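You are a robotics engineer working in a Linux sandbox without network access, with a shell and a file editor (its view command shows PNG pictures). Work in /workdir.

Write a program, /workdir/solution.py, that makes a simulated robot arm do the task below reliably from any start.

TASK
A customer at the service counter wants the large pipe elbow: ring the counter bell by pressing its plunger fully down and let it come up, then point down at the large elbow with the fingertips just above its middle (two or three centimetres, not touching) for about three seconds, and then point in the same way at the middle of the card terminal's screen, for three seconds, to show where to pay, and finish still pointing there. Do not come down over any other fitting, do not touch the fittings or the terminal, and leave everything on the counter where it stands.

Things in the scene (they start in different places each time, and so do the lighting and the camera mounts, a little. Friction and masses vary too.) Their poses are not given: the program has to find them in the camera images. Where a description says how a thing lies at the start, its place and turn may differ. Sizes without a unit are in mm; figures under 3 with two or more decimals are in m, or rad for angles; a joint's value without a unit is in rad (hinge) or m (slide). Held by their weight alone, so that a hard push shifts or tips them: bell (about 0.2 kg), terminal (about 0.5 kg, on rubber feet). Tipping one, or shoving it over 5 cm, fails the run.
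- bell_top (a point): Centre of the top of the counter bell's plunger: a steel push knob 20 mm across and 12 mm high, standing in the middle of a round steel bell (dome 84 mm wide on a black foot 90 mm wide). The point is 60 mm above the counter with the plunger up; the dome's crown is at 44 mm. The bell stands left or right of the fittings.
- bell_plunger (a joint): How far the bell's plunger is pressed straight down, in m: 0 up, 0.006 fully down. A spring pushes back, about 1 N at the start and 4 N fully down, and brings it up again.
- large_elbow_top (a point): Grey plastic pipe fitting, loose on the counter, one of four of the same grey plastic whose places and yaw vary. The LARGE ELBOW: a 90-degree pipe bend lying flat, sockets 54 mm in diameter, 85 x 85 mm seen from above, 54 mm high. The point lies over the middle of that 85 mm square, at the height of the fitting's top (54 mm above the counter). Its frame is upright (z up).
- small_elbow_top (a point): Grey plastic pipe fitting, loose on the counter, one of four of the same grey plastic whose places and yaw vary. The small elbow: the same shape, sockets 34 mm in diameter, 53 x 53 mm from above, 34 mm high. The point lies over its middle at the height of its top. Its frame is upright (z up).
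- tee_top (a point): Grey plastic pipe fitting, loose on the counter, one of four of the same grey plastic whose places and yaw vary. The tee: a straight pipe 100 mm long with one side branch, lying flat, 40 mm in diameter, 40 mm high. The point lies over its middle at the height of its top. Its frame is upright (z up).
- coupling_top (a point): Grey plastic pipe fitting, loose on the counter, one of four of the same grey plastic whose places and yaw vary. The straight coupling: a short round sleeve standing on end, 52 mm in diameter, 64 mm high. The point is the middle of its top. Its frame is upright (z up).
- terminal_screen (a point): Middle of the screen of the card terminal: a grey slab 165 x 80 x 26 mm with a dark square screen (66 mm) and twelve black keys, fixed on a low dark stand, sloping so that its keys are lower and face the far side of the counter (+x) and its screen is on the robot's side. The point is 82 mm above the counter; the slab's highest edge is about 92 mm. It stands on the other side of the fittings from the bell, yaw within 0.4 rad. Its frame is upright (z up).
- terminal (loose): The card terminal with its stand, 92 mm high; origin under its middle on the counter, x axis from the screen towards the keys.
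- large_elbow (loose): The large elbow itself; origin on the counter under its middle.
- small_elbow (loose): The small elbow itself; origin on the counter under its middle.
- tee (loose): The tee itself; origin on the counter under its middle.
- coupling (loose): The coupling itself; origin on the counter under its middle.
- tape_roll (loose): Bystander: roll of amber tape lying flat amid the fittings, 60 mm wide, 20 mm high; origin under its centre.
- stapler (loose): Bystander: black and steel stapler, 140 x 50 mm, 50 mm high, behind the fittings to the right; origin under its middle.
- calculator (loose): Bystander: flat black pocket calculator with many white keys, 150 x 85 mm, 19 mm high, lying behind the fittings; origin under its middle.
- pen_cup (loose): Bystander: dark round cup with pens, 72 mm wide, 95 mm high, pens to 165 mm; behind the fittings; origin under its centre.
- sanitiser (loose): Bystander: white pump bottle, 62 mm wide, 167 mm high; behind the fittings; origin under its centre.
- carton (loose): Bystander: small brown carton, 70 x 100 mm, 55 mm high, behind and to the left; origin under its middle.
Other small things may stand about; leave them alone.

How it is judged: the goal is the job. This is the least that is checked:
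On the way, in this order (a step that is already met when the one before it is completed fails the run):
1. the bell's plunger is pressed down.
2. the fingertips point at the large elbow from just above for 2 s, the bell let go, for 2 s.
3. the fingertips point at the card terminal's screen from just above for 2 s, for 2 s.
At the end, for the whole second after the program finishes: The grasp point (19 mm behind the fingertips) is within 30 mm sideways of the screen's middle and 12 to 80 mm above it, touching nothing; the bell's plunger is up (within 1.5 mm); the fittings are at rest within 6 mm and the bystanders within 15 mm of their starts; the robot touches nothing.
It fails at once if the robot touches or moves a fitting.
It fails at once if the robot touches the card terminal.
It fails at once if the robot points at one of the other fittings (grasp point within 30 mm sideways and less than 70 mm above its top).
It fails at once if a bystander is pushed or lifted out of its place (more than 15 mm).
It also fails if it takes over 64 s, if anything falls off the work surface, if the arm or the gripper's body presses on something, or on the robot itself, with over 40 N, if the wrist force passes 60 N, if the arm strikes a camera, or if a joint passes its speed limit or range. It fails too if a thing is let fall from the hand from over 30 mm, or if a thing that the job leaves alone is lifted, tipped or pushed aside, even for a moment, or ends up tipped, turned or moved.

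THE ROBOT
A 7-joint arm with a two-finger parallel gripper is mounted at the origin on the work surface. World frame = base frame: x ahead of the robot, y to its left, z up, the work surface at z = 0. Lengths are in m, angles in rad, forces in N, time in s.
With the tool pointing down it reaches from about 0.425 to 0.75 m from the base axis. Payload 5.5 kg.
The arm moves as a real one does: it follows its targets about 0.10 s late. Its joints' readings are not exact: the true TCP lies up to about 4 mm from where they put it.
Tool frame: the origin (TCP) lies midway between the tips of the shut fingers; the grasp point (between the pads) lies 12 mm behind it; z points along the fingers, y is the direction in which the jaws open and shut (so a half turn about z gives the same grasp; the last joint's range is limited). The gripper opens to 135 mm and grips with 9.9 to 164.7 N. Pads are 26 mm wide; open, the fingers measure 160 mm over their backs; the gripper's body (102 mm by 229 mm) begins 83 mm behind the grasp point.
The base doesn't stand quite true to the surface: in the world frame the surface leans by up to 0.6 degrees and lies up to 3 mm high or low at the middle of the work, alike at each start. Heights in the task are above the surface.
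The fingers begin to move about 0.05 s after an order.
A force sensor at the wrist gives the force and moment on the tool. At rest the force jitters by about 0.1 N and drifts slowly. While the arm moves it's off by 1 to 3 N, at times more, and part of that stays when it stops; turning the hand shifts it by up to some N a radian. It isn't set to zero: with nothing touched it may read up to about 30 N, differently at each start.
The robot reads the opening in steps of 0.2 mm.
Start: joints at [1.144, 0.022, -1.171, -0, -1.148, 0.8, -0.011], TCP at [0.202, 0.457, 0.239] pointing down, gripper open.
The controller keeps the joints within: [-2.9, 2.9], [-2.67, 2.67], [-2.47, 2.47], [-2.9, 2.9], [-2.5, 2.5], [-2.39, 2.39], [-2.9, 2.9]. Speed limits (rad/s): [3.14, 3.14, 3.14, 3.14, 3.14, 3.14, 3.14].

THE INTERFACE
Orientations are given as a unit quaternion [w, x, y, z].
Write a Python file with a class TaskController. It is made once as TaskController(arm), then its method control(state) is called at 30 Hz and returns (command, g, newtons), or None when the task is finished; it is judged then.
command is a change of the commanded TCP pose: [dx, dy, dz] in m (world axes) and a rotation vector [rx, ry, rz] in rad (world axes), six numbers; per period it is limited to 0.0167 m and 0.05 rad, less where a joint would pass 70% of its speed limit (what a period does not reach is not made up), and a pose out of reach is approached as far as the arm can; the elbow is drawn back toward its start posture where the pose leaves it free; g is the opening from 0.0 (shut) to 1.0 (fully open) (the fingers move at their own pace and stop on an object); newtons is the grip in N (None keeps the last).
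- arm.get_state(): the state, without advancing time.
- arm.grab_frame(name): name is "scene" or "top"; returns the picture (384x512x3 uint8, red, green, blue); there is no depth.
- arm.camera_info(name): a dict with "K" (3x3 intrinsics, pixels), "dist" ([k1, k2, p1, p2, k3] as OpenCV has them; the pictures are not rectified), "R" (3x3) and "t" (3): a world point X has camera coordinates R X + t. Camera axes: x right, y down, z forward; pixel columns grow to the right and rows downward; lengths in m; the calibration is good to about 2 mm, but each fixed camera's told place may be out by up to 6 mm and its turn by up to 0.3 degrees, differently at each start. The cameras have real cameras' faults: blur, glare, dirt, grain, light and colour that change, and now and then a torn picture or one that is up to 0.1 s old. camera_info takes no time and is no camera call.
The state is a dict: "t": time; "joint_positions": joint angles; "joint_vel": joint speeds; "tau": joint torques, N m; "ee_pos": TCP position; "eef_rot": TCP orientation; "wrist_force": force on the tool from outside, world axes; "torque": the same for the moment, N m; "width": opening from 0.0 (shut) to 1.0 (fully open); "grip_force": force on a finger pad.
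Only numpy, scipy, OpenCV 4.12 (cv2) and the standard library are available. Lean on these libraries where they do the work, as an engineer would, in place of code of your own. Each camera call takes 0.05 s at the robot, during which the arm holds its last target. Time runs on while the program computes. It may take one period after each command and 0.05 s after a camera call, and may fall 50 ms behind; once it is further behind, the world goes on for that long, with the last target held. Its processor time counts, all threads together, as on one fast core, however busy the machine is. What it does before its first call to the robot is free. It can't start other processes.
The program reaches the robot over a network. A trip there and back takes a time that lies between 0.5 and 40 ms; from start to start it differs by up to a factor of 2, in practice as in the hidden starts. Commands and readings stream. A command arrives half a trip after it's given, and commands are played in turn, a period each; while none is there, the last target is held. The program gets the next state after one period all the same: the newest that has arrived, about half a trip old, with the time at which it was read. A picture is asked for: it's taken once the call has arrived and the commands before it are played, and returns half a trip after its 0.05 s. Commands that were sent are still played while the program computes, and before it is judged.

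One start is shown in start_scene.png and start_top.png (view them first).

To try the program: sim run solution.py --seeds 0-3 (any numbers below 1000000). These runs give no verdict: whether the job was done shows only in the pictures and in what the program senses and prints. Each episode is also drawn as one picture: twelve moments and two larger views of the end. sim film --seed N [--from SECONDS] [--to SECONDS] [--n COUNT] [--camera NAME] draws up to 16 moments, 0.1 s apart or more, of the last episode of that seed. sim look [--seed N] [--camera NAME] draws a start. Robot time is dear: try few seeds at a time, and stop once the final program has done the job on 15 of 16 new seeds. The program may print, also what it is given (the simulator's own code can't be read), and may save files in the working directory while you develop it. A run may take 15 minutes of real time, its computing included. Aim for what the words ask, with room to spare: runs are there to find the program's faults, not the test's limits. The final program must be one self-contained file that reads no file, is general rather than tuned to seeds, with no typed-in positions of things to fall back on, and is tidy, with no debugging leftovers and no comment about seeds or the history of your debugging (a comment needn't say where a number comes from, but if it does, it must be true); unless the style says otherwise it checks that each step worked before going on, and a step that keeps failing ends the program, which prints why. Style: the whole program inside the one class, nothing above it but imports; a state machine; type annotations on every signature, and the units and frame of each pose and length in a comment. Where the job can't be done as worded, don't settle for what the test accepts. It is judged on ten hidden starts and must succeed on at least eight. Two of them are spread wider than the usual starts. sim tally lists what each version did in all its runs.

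View /workdir/start_scene.png

View /workdir/start_top.png

```bash
cd /workdir; ls -la; sim --help; sim run --help; sim look --help; sim film --help; nproc; python3 -c "import cv2,scipy,numpy;print(cv2.__version__,scipy.__version__,numpy.__version__)"
```

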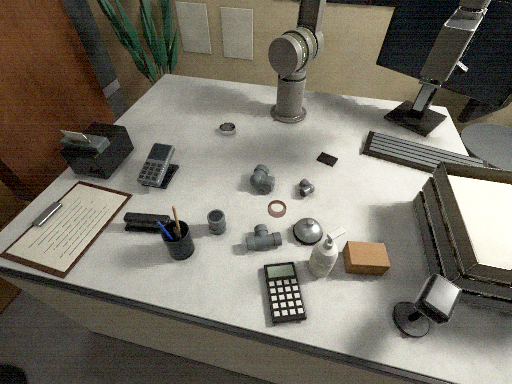

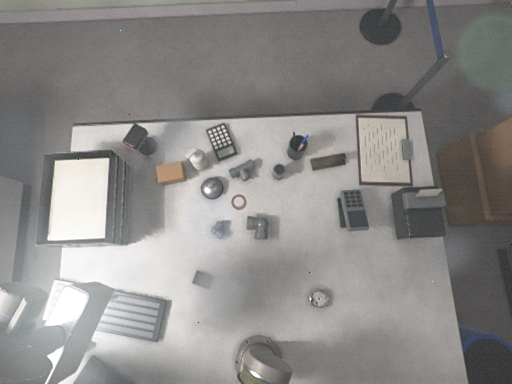

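```text
total 684
drwxr-xr-x  3 agent agent   4096 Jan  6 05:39 .
drwxr-xr-x 23 root  root    4096 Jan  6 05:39 ..
drwxr-xr-x  2 agent agent   4096 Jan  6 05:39 pics
-rw-r--r--  1 agent agent 412754 Jan  1  1970 start_scene.png
-rw-r--r--  1 agent agent 273718 Jan  1  1970 start_top.png
usage: sim [-h] {run,look,film,tally} ...

positional arguments:
  {run,look,film,tally}

options:
  -h, --help            show this help message and exit
usage: sim run [-h] [--seeds SEEDS] [--film] program

positional arguments:
  program

options:
  -h, --help     show this help message and exit
  --seeds SEEDS
  --film
usage: sim look [-h] [--seed SEED] [--camera CAMERA]

options:
  -h, --help       show this help message and exit
  --seed SEED
  --camera CAMERA
usage: sim film [-h] [--seed SEED] [--from START] [--to STOP] [--n N]
                [--camera CAMERA]

options:
  -h, --help       show this help message and exit
  --seed SEED
  --from START
  --to STOP
  --n N
  --camera CAMERA
4
4.12.0 1.16.1 2.3.5
```

```bash
cd /workdir; ls pics; time sim look --seed 1; sim look --seed 2 --camera top; ls -la pics; sim tally
python3 -c "
import cv2
a=cv2.imread('start_scene.png')[110:340,100:420];b=cv2.imread('start_top.png')[100:330,120:440]
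import numpy as np
cv2.imwrite('/tmp/a.png',cv2.resize(np.vstack([a,b]),None,fx=3.5,fy=3.5,interpolation=cv2.INTER_CUBIC))"
```

View /tmp/a.png

```text
picture: /workdir/pics/look_1.png
picture: /workdir/pics/look_2.png
total 576
drwxr-xr-x 2 agent agent   4096 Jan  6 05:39 .
drwxr-xr-x 3 agent agent   4096 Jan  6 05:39 ..
-rw-r--r-- 1 agent agent 231719 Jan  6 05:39 look_1.png
-rw-r--r-- 1 agent agent 345052 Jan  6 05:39 look_2.png
no runs yet

real	0m2.139s
user	0m0.028s
sys	0m0.000s
```

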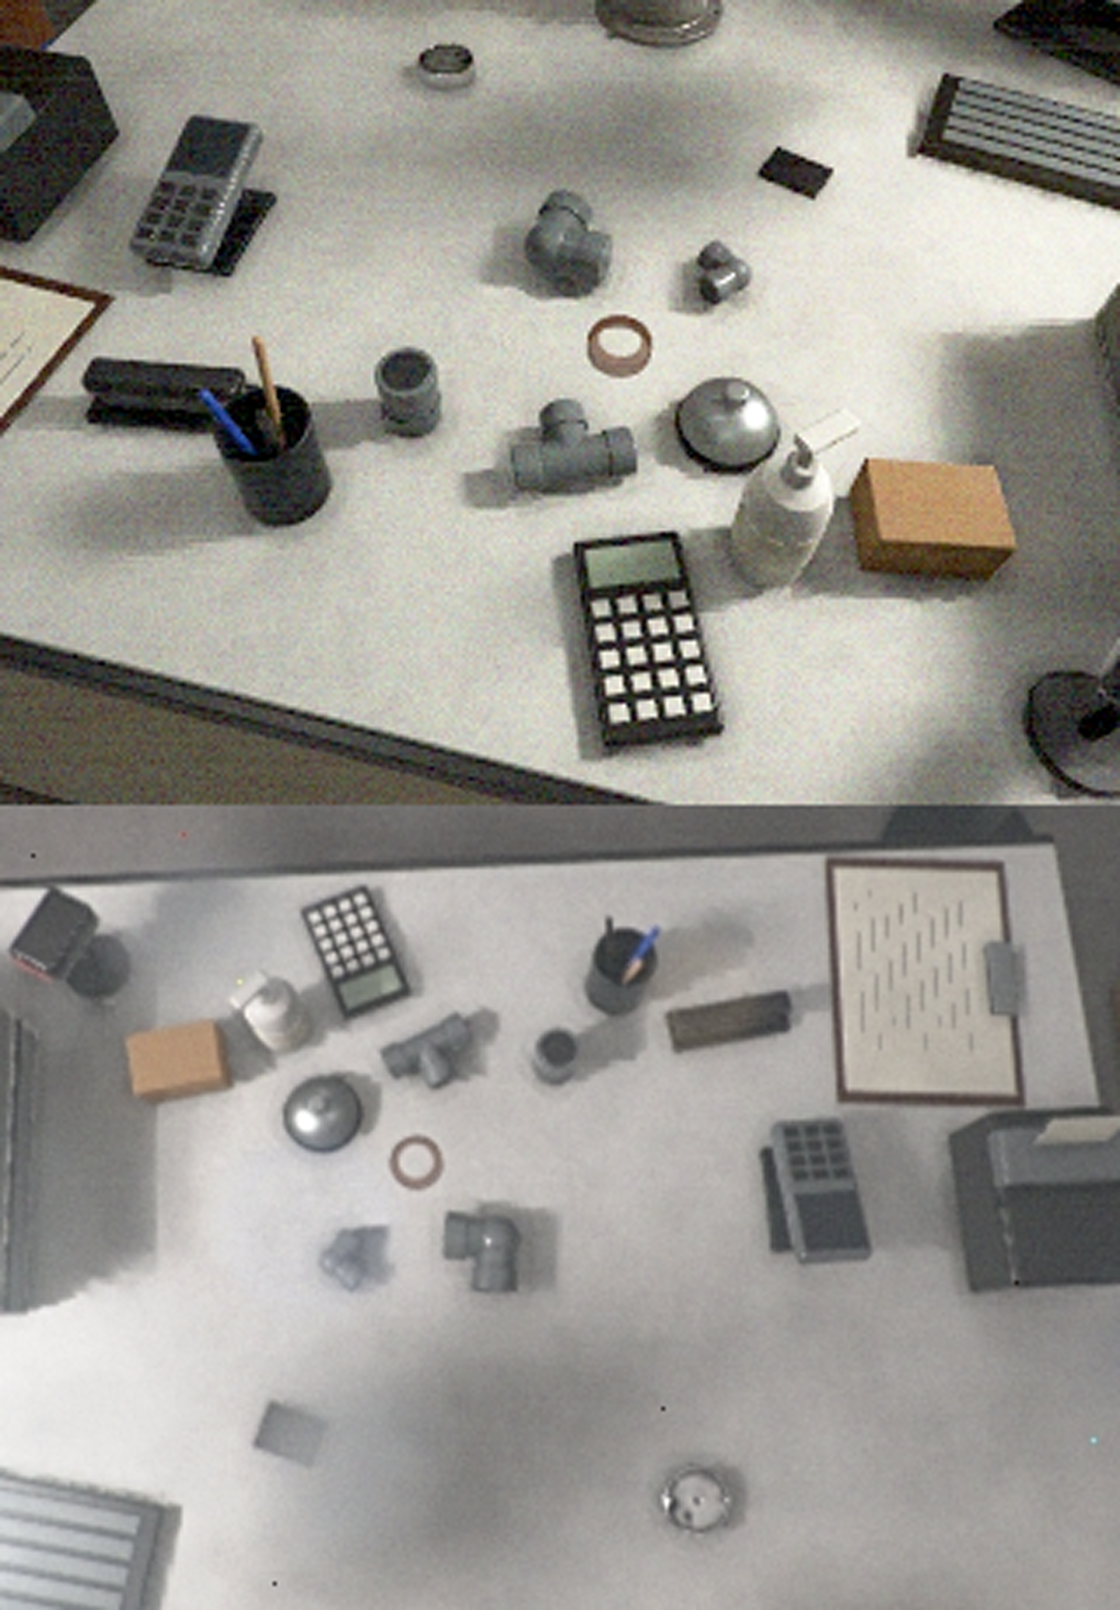

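View /workdir/pics/look_1.png

View /workdir/pics/look_2.png

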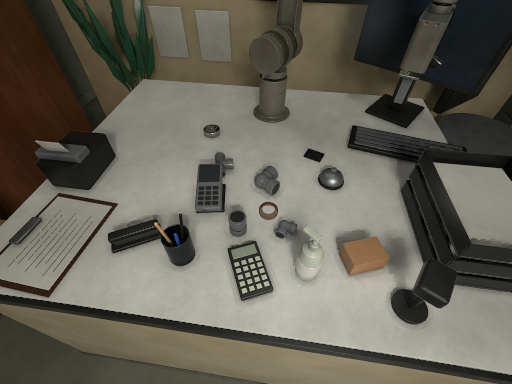

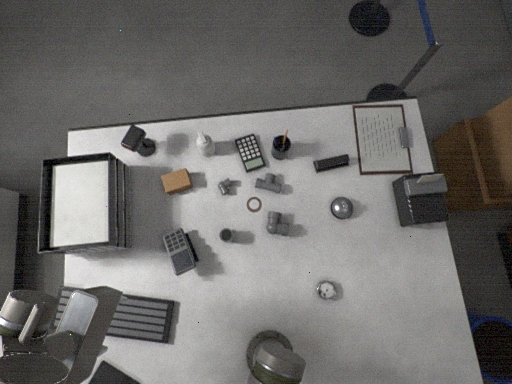

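```bash
cd /workdir; mkdir -p data dev; cat > dev/capture.py <<'E'
import numpy as np, pickle, time, os
class TaskController:
    def __init__(s, arm):
        s.arm=arm
    def control(s, st):
        d={'state':st}
        for c in ('scene','top'):
            d[c+'_info']=s.arm.camera_info(c); d[c]=[]
        for i in range(6):
            for c in ('scene','top'): d[c].append(s.arm.grab_frame(c))
        n='data/cap_%d.pkl'%time.time_ns()
        pickle.dump(d,open(n,'wb')); print('saved',n, s.arm.get_state()['t'])
        return None
E
time sim run dev/capture.py --seeds 0-3; ls data pics
python3 -c "
import pickle,glob,numpy as np
np.set_printoptions(precision=4,suppress=True)
for f in sorted(glob.glob('data/*.pkl'))[:3]:
  d=pickle.load(open(f,'rb'));print(d['state'])
  for c in ('scene','top'):
    i=d[c+'_info'];print(i,-np.array(i['R']).T@i['t'])
"
```

```text
seed 0: ran (2.03 s)
  peaks (forces smoothed over 0.04 s; joint_speed as a share of its limit): {'wrist_N': 0.04, 'joint_speed': 0.0}
  printed:
    saved data/cap_1799214001744531775.pkl 0.7333
seed 1: ran (2.03 s)
  peaks (forces smoothed over 0.04 s; joint_speed as a share of its limit): {'wrist_N': 0.04, 'joint_speed': 0.0}
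  printed:
    saved data/cap_1799214001431129254.pkl 0.7333
seed 2: ran (2.0 s)
  peaks (forces smoothed over 0.04 s; joint_speed as a share of its limit): {'wrist_N': 0.04, 'joint_speed': 0.0}
  printed:
    saved data/cap_1799214001057371116.pkl 0.7
seed 3: ran (2.03 s)
  peaks (forces smoothed over 0.04 s; joint_speed as a share of its limit): {'wrist_N': 0.04, 'joint_speed': 0.0}
  printed:
    saved data/cap_1799214001959298342.pkl 0.7333
4 run
data:
cap_1799214001057371116.pkl
cap_1799214001431129254.pkl
cap_1799214001744531775.pkl
cap_1799214001959298342.pkl

pics:
look_1.png
look_2.png
{'t': 0.0, 'joint_positions': array([ 1.1436,  0.023 , -1.1716,  0.0001, -1.1481,  0.8002, -0.0114]), 'joint_vel': array([ 0.0025,  0.0013,  0.0026, -0.0031,  0.0018,  0.0012,  0.0007]), 'tau': array([ -0.2395, -40.5541,  39.7191,  -1.7881,   5.7169,  -0.0058,
        -0.004 ]), 'ee_pos': array([0.2018, 0.4571, 0.238 ]), 'eef_rot': array([-0.0006, -0.5459,  0.8378, -0.0003]), 'wrist_force': array([-0.2462, -2.1116, -8.6957]), 'torque': array([-0.0474, -0.1117,  0.0266]), 'grip_force': 0.0, 'width': 1.0}
{'K': array([[263.6089,   0.    , 255.5   ],
       [  0.    , 263.6089, 191.5   ],
       [  0.    ,   0.    ,   1.    ]]), 'dist': array([-0.0091,  0.0116,  0.    ,  0.    ,  0.    ]), 'R': array([[-0.2054,  0.9786, -0.0107],
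       [ 0.7268,  0.1453, -0.6713],
       [-0.6554, -0.1457, -0.7411]]), 't': array([ 0.1383, -0.3849,  1.2659])} [1.1378 0.105  0.6813]
{'K': array([[312.04 ,   0.   , 257.044],
       [  0.   , 311.728, 192.276],
       [  0.   ,   0.   ,   1.   ]]), 'dist': array([-0.0533,  0.0613,  0.0001,  0.0002, -0.0203]), 'R': array([[-0.1037, -0.9946, -0.0002],
       [-0.9724,  0.1014, -0.2102],
       [ 0.209 , -0.0216, -0.9777]]), 't': array([0.0463, 0.5957, 1.1212])} [0.3496 0.0099 1.2214]
{'t': 0.0, 'joint_positions': array([ 1.1436,  0.023 , -1.1716,  0.0001, -1.1481,  0.8002, -0.0114]), 'joint_vel': array([-0.0031, -0.0002,  0.0044,  0.0029,  0.0023,  0.0031,  0.0019]), 'tau': array([ -0.2356, -40.5306,  39.7575,  -1.7572,   5.7328,   0.0024,
         0.0234]), 'ee_pos': array([0.2018, 0.4571, 0.238 ]), 'eef_rot': array([-0.0006, -0.5459,  0.8378, -0.0003]), 'wrist_force': array([ 0.8292, -5.9209, -2.6036]), 'torque': array([ 0.0077, -0.0434,  0.0778]), 'grip_force': 0.0, 'width': 1.0}
{'K': array([[263.6089,   0.    , 255.5   ],
       [  0.    , 263.6089, 191.5   ],
       [  0.    ,   0.    ,   1.    ]]), 'dist': array([-0.0091,  0.0116,  0.    ,  0.    ,  0.    ]), 'R': array([[-0.1401,  0.9901,  0.0108],
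       [ 0.7267,  0.1102, -0.6781],
       [-0.6726, -0.0871, -0.7349]]), 't': array([ 0.0733, -0.3776,  1.2437])} [1.1211 0.0775 0.6572]
{'K': array([[312.04 ,   0.   , 257.044],
       [  0.   , 311.728, 192.276],
       [  0.   ,   0.   ,   1.   ]]), 'dist': array([-0.0533,  0.0613,  0.0001,  0.0002, -0.0203]), 'R': array([[-0.0399, -0.9991, -0.0125],
       [-0.9761,  0.0417, -0.2132],
       [ 0.2135,  0.0037, -0.9769]]), 't': array([0.0217, 0.5897, 1.1158])} [ 0.3382 -0.007   1.2161]
{'t': 0.0, 'joint_positions': array([ 1.1436,  0.023 , -1.1716,  0.0001, -1.1481,  0.8002, -0.0114]), 'joint_vel': array([-0.0036, -0.0016, -0.0028, -0.0003,  0.0018,  0.006 ,  0.0008]), 'tau': array([ -0.239 , -40.5563,  39.7451,  -1.7878,   5.7099,  -0.0075,
         0.0238]), 'ee_pos': array([0.2018, 0.4571, 0.238 ]), 'eef_rot': array([-0.0006, -0.5459,  0.8378, -0.0003]), 'wrist_force': array([  3.2638,   6.0263, -10.0782]), 'torque': array([ 0.2653, -0.0383,  0.0604]), 'grip_force': 0.0, 'width': 1.0}
{'K': array([[263.6089,   0.    , 255.5   ],
       [  0.    , 263.6089, 191.5   ],
       [  0.    ,   0.    ,   1.    ]]), 'dist': array([-0.0091,  0.0116,  0.    ,  0.    ,  0.    ]), 'R': array([[-0.1958,  0.9806,  0.0106],
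       [ 0.7347,  0.1538, -0.6607],
       [-0.6495, -0.1215, -0.7506]]), 't': array([ 0.1147, -0.3774,  1.2606])} [1.1185 0.0988 0.6956]
{'K': array([[312.04 ,   0.   , 257.044],
       [  0.   , 311.728, 192.276],
       [  0.   ,   0.   ,   1.   ]]), 'dist': array([-0.0533,  0.0613,  0.0001,  0.0002, -0.0203]), 'R': array([[-0.0254, -0.9997, -0.0052],
       [-0.9783,  0.0259, -0.2057],
       [ 0.2058, -0.0001, -0.9786]]), 't': array([-0.0023,  0.5941,  1.0961])} [ 0.3556 -0.0175  1.1949]

real	0m7.412s
user	0m0.022s
sys	0m0.007s
```

```bash
cd /workdir; for r in 4-11 12-19 20-27; do sim run dev/capture.py --seeds $r; done > /tmp/cap.log
python3 - <<'E'
import re,os
m={0:'1799214001744531775',1:'1799214001431129254',2:'1799214001057371116',3:'1799214001959298342'}
for s,n in re.findall(r'seed (\d+):.*?cap_(\d+)',open('/tmp/cap.log').read(),re.S): m[int(s)]=n
for s,n in m.items(): os.rename(f'data/cap_{n}.pkl',f'data/s{s}.pkl')
E
cat > dev/common.py <<'E'
import pickle,numpy as np,cv2
def load(s): return pickle.load(open(f'/workdir/data/s{s}.pkl','rb'))
def proj(i,P):
    Q=P@np.array(i['R']).T+i['t']; x=Q[...,0]/Q[...,2]; y=Q[...,1]/Q[...,2]
    k1,k2,p1,p2,k3=i['dist']; r=x*x+y*y; f=1+r*(k1+r*(k2+r*k3)); K=i['K']
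    return np.stack([K[0,0]*(x*f+2*p1*x*y+p2*(r+2*x*x))+K[0,2],K[1,1]*(y*f+p1*(r+2*y*y)+2*p2*x*y)+K[1,2]],-1)
def med(d,c): return np.median(np.array(d[c]),0).astype(np.uint8)
def ortho(d,c,z,res=0.002,x=(0.3,0.9),y=(-0.5,0.5)):
    X,Y=np.meshgrid(np.arange(x[1],x[0],-res),np.arange(y[1],y[0],-res),indexing='ij')
    uv=proj(d[c+'_info'],np.stack([X,Y,X*0+z],-1)).astype(np.float32)
    return cv2.remap(med(d,c),uv[...,0],uv[...,1],cv2.INTER_CUBIC)
E
cd dev; python3 - <<'E'
from common import *
for k in range(4):
  rows=[]
  for s in range(7*k,7*k+7):
    d=load(s); r=np.hstack([ortho(d,c,0.03) for c in('top','scene')]); cv2.putText(r,str(s),(5,20),0,.7,(255,0,0),2); rows.append(r)
  rows.append(rows[0]*0)
  cv2.imwrite(f'/tmp/o{k}.png',np.hstack([np.vstack(rows[:4]),np.vstack(rows[4:])])[...,::-1])
E
```

View /tmp/o0.png

View /tmp/o1.png

View /tmp/o2.png

View /tmp/o3.png

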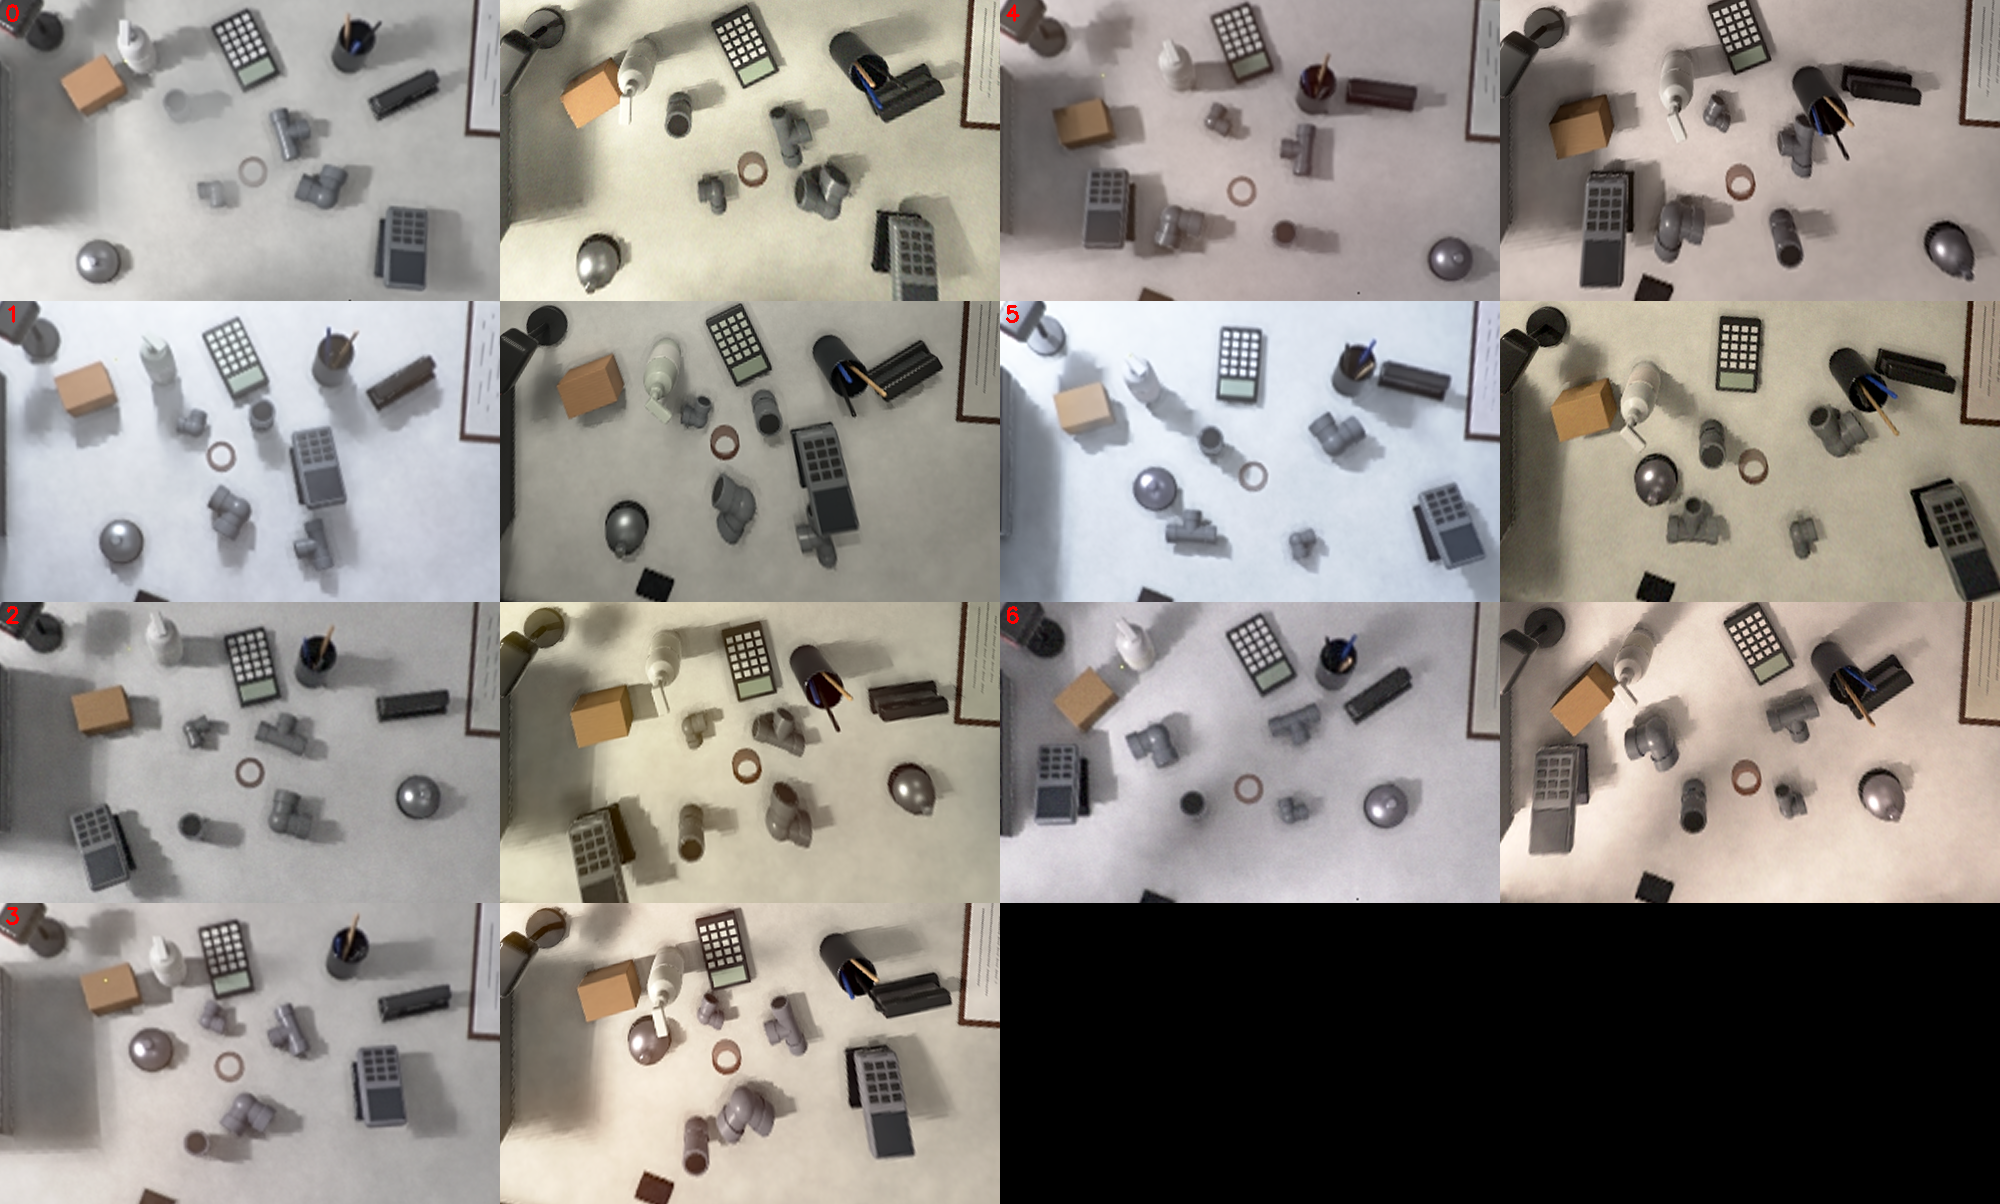

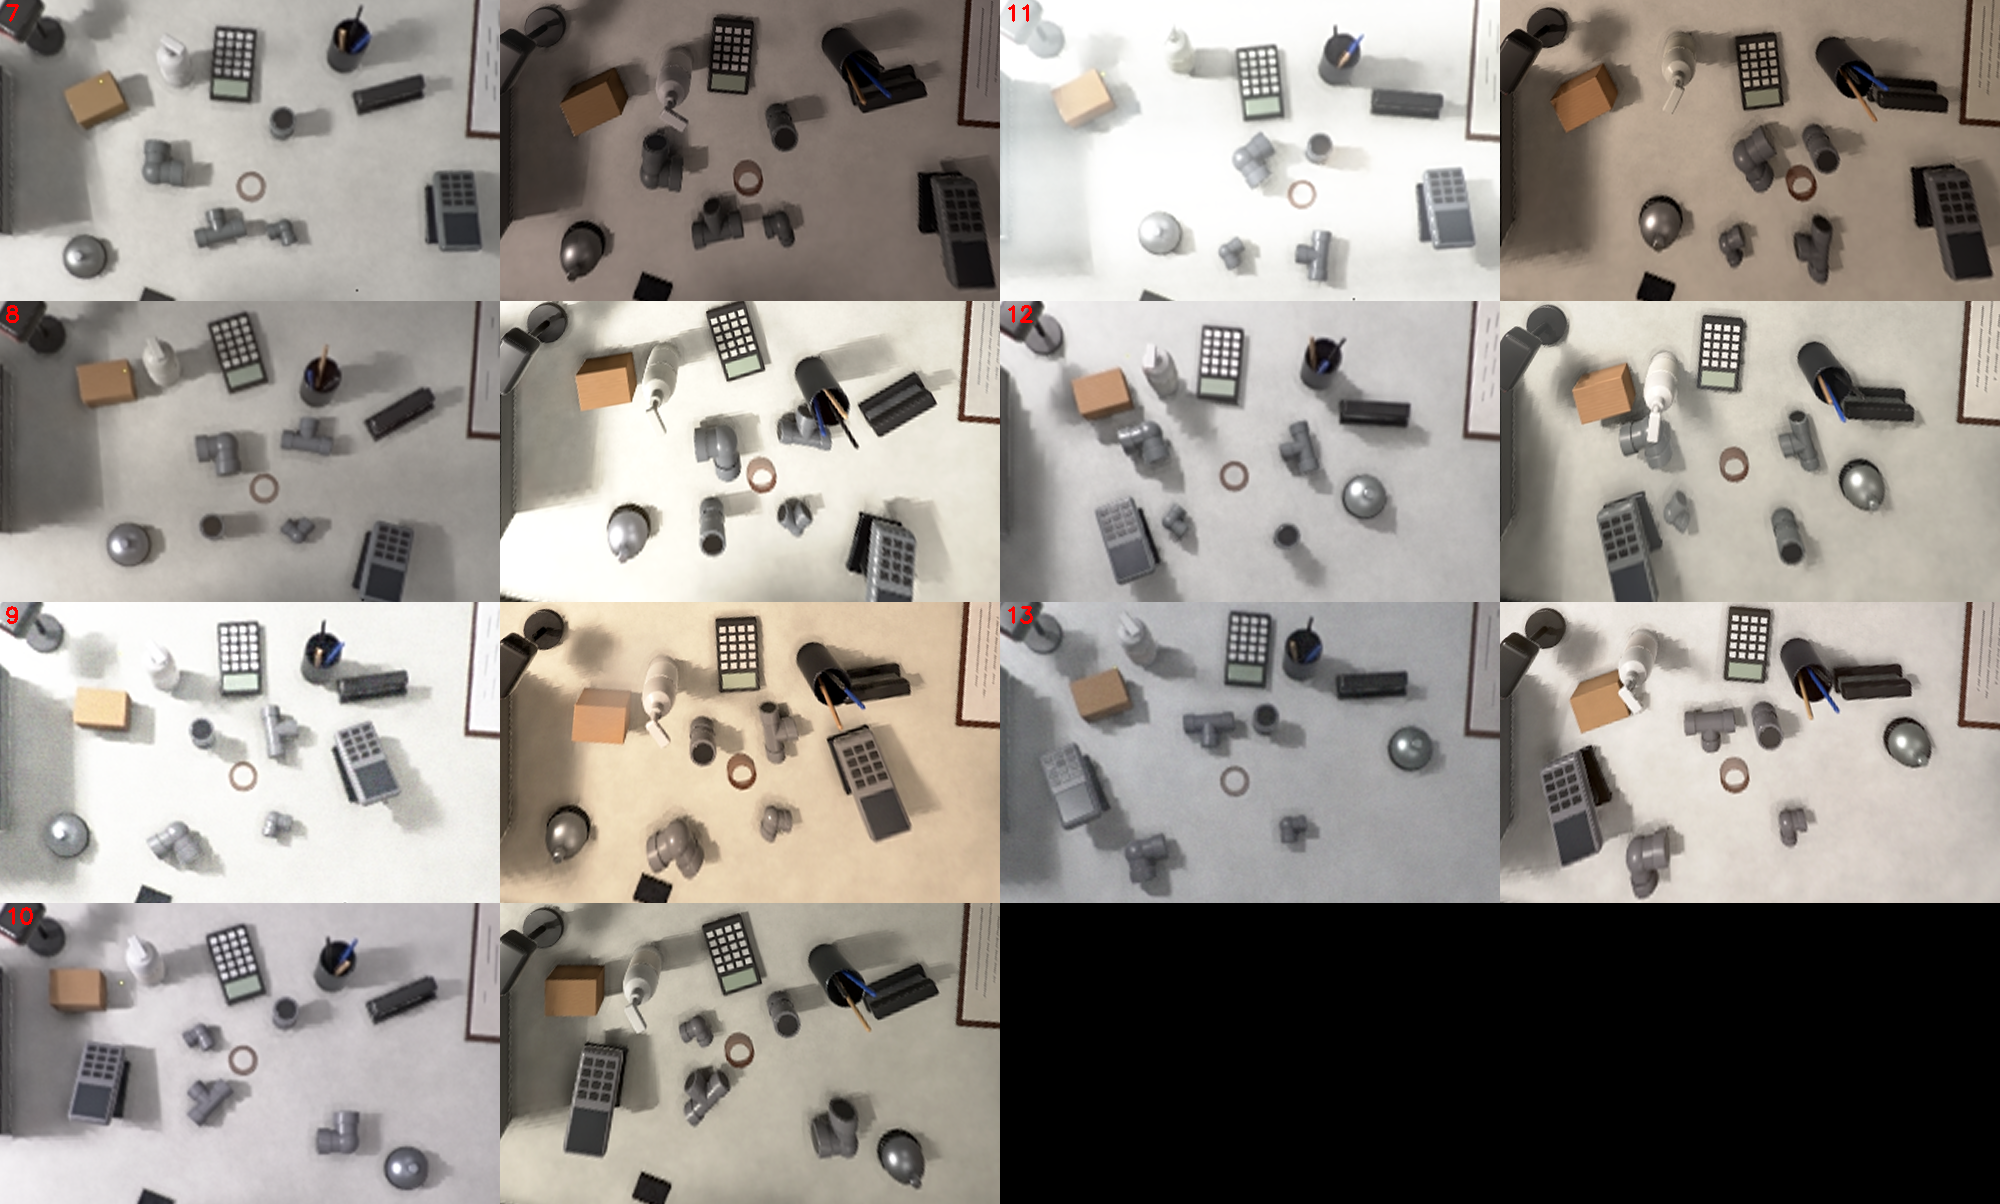

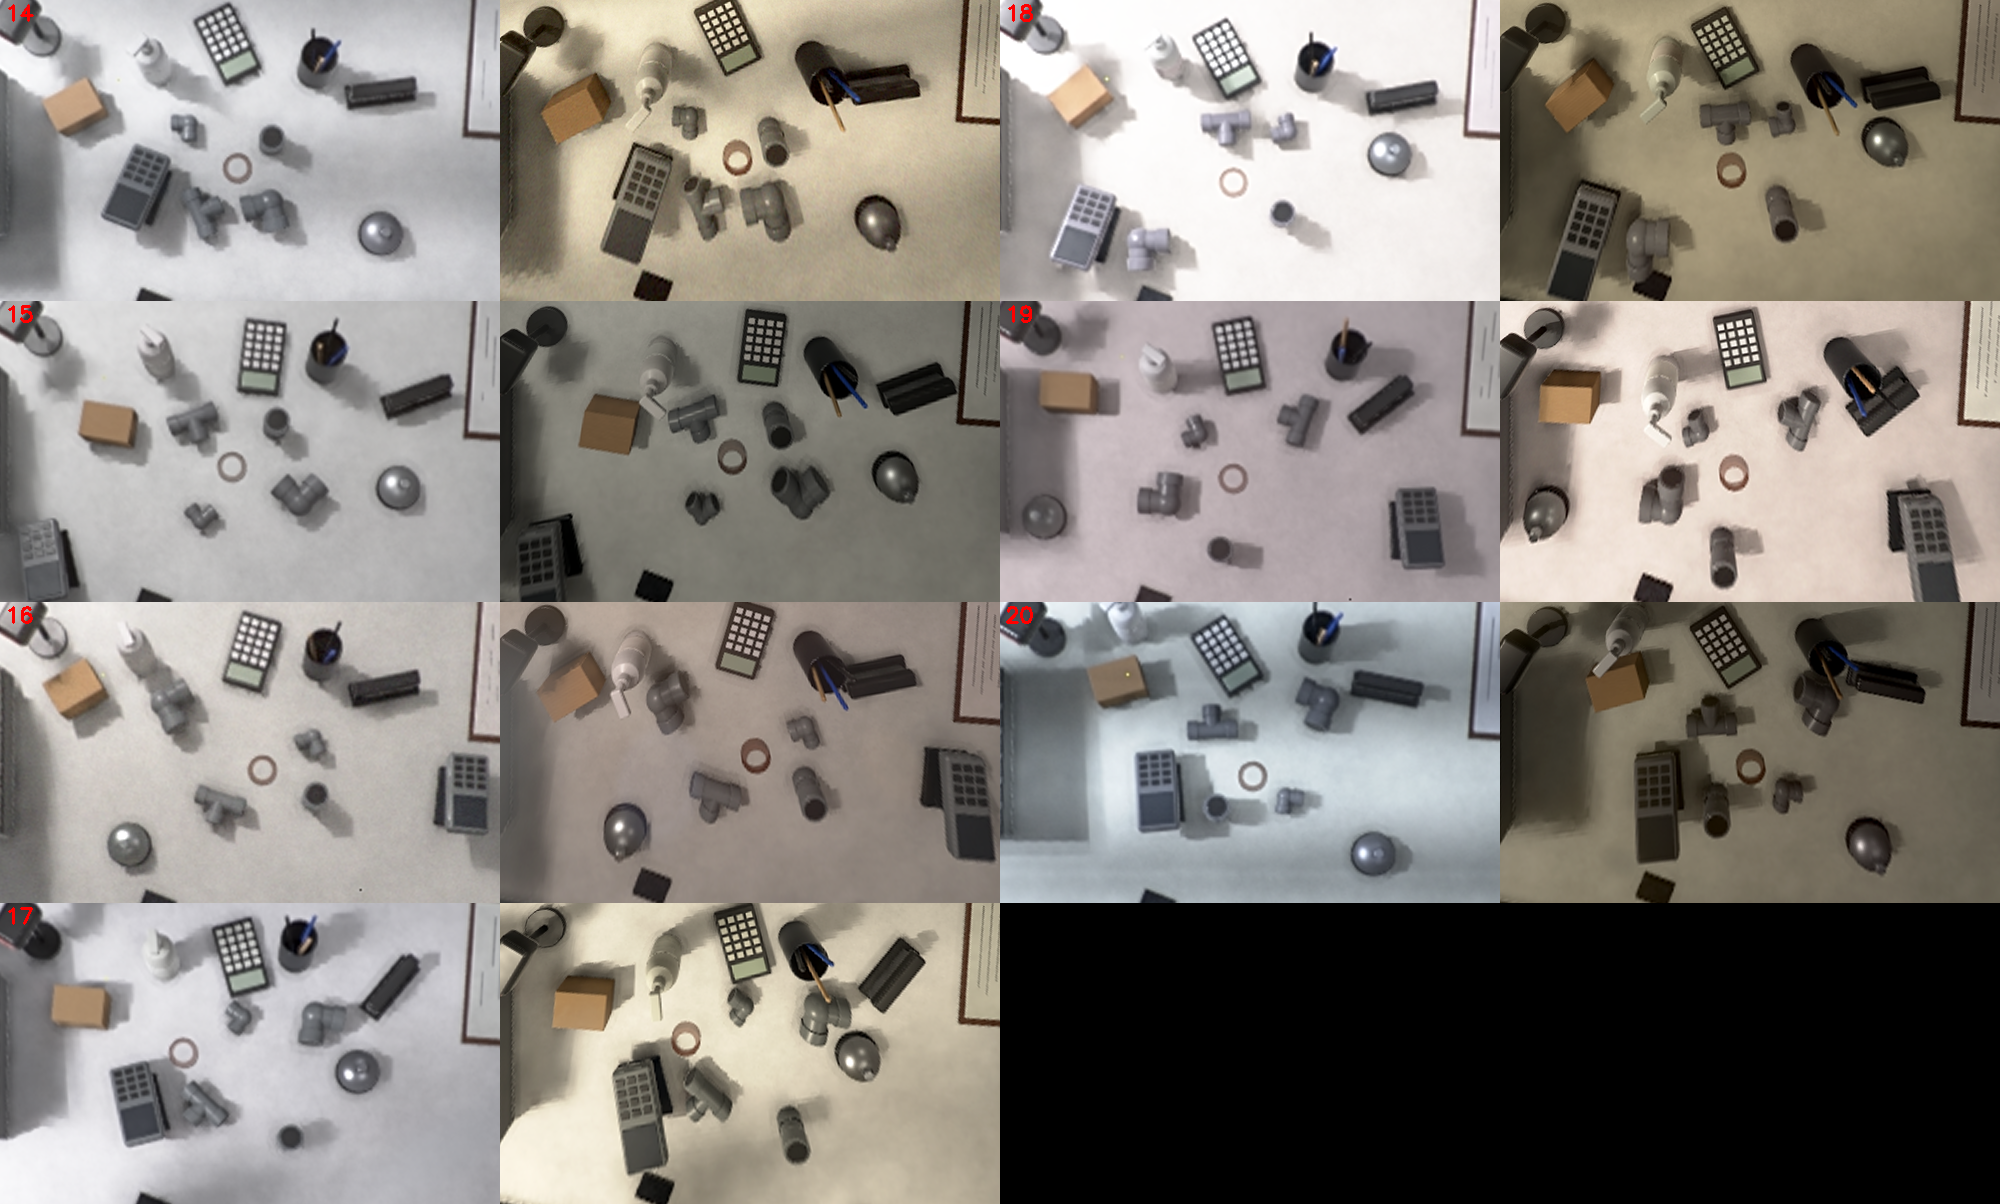

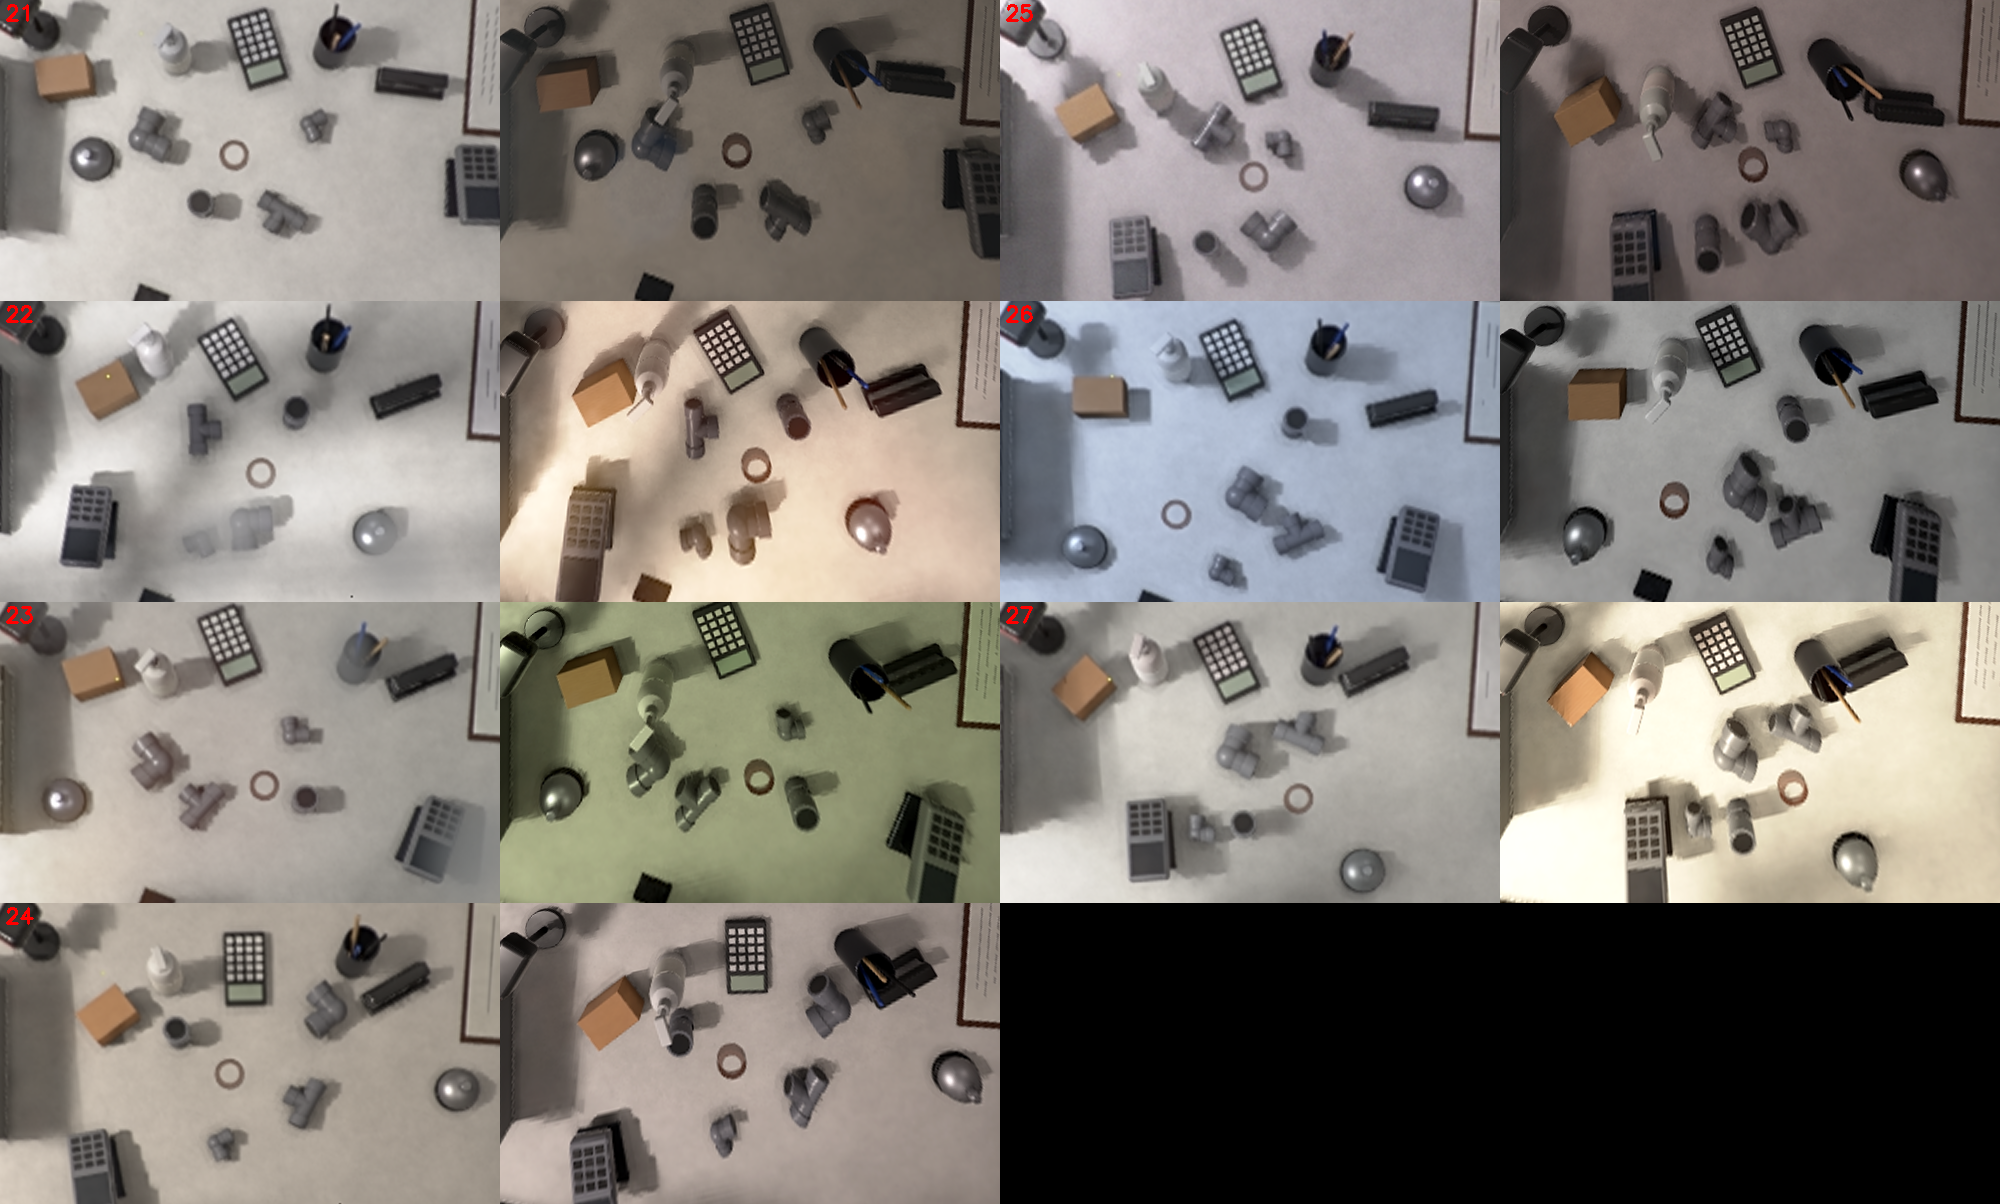

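```bash
cd /workdir/dev; python3 - <<'E'
from common import *
def t(s,c,z,x,y,h=0.1):
    d=load(s); d[c]=[np.mean(d[c],0).astype(np.uint8)]
    im=ortho(d,c,z,0.0005,(x-h,x+h),(y-h,y+h))[:400,:400]
    im=cv2.normalize(im,None,0,255,cv2.NORM_MINMAX)
    for k in range(0,400,20): cv2.line(im,(k,0),(k,8),(255,0,0)); cv2.line(im,(0,k),(8,k),(255,0,0))
    return im
L=[(10,.027,.44,-.175),(15,.02,.655,.11),(20,.02,.655,.075),(10,.03,.375,-.31),(20,.07,.51,.18)]
L2=[(8,.027,.595,.06),(9,.064,.63,.1),(24,.12,.74,.17),(24,.12,.77,-.2),(3,.07,.53,-.26)]
rows=[np.hstack([t(s,c,z,x,y) for s,z,x,y in LL]) for LL in (L,L2) for c in ('top','scene')]
cv2.imwrite('/tmp/a.png',np.vstack(rows)[...,::-1])
E
```

View /tmp/a.png

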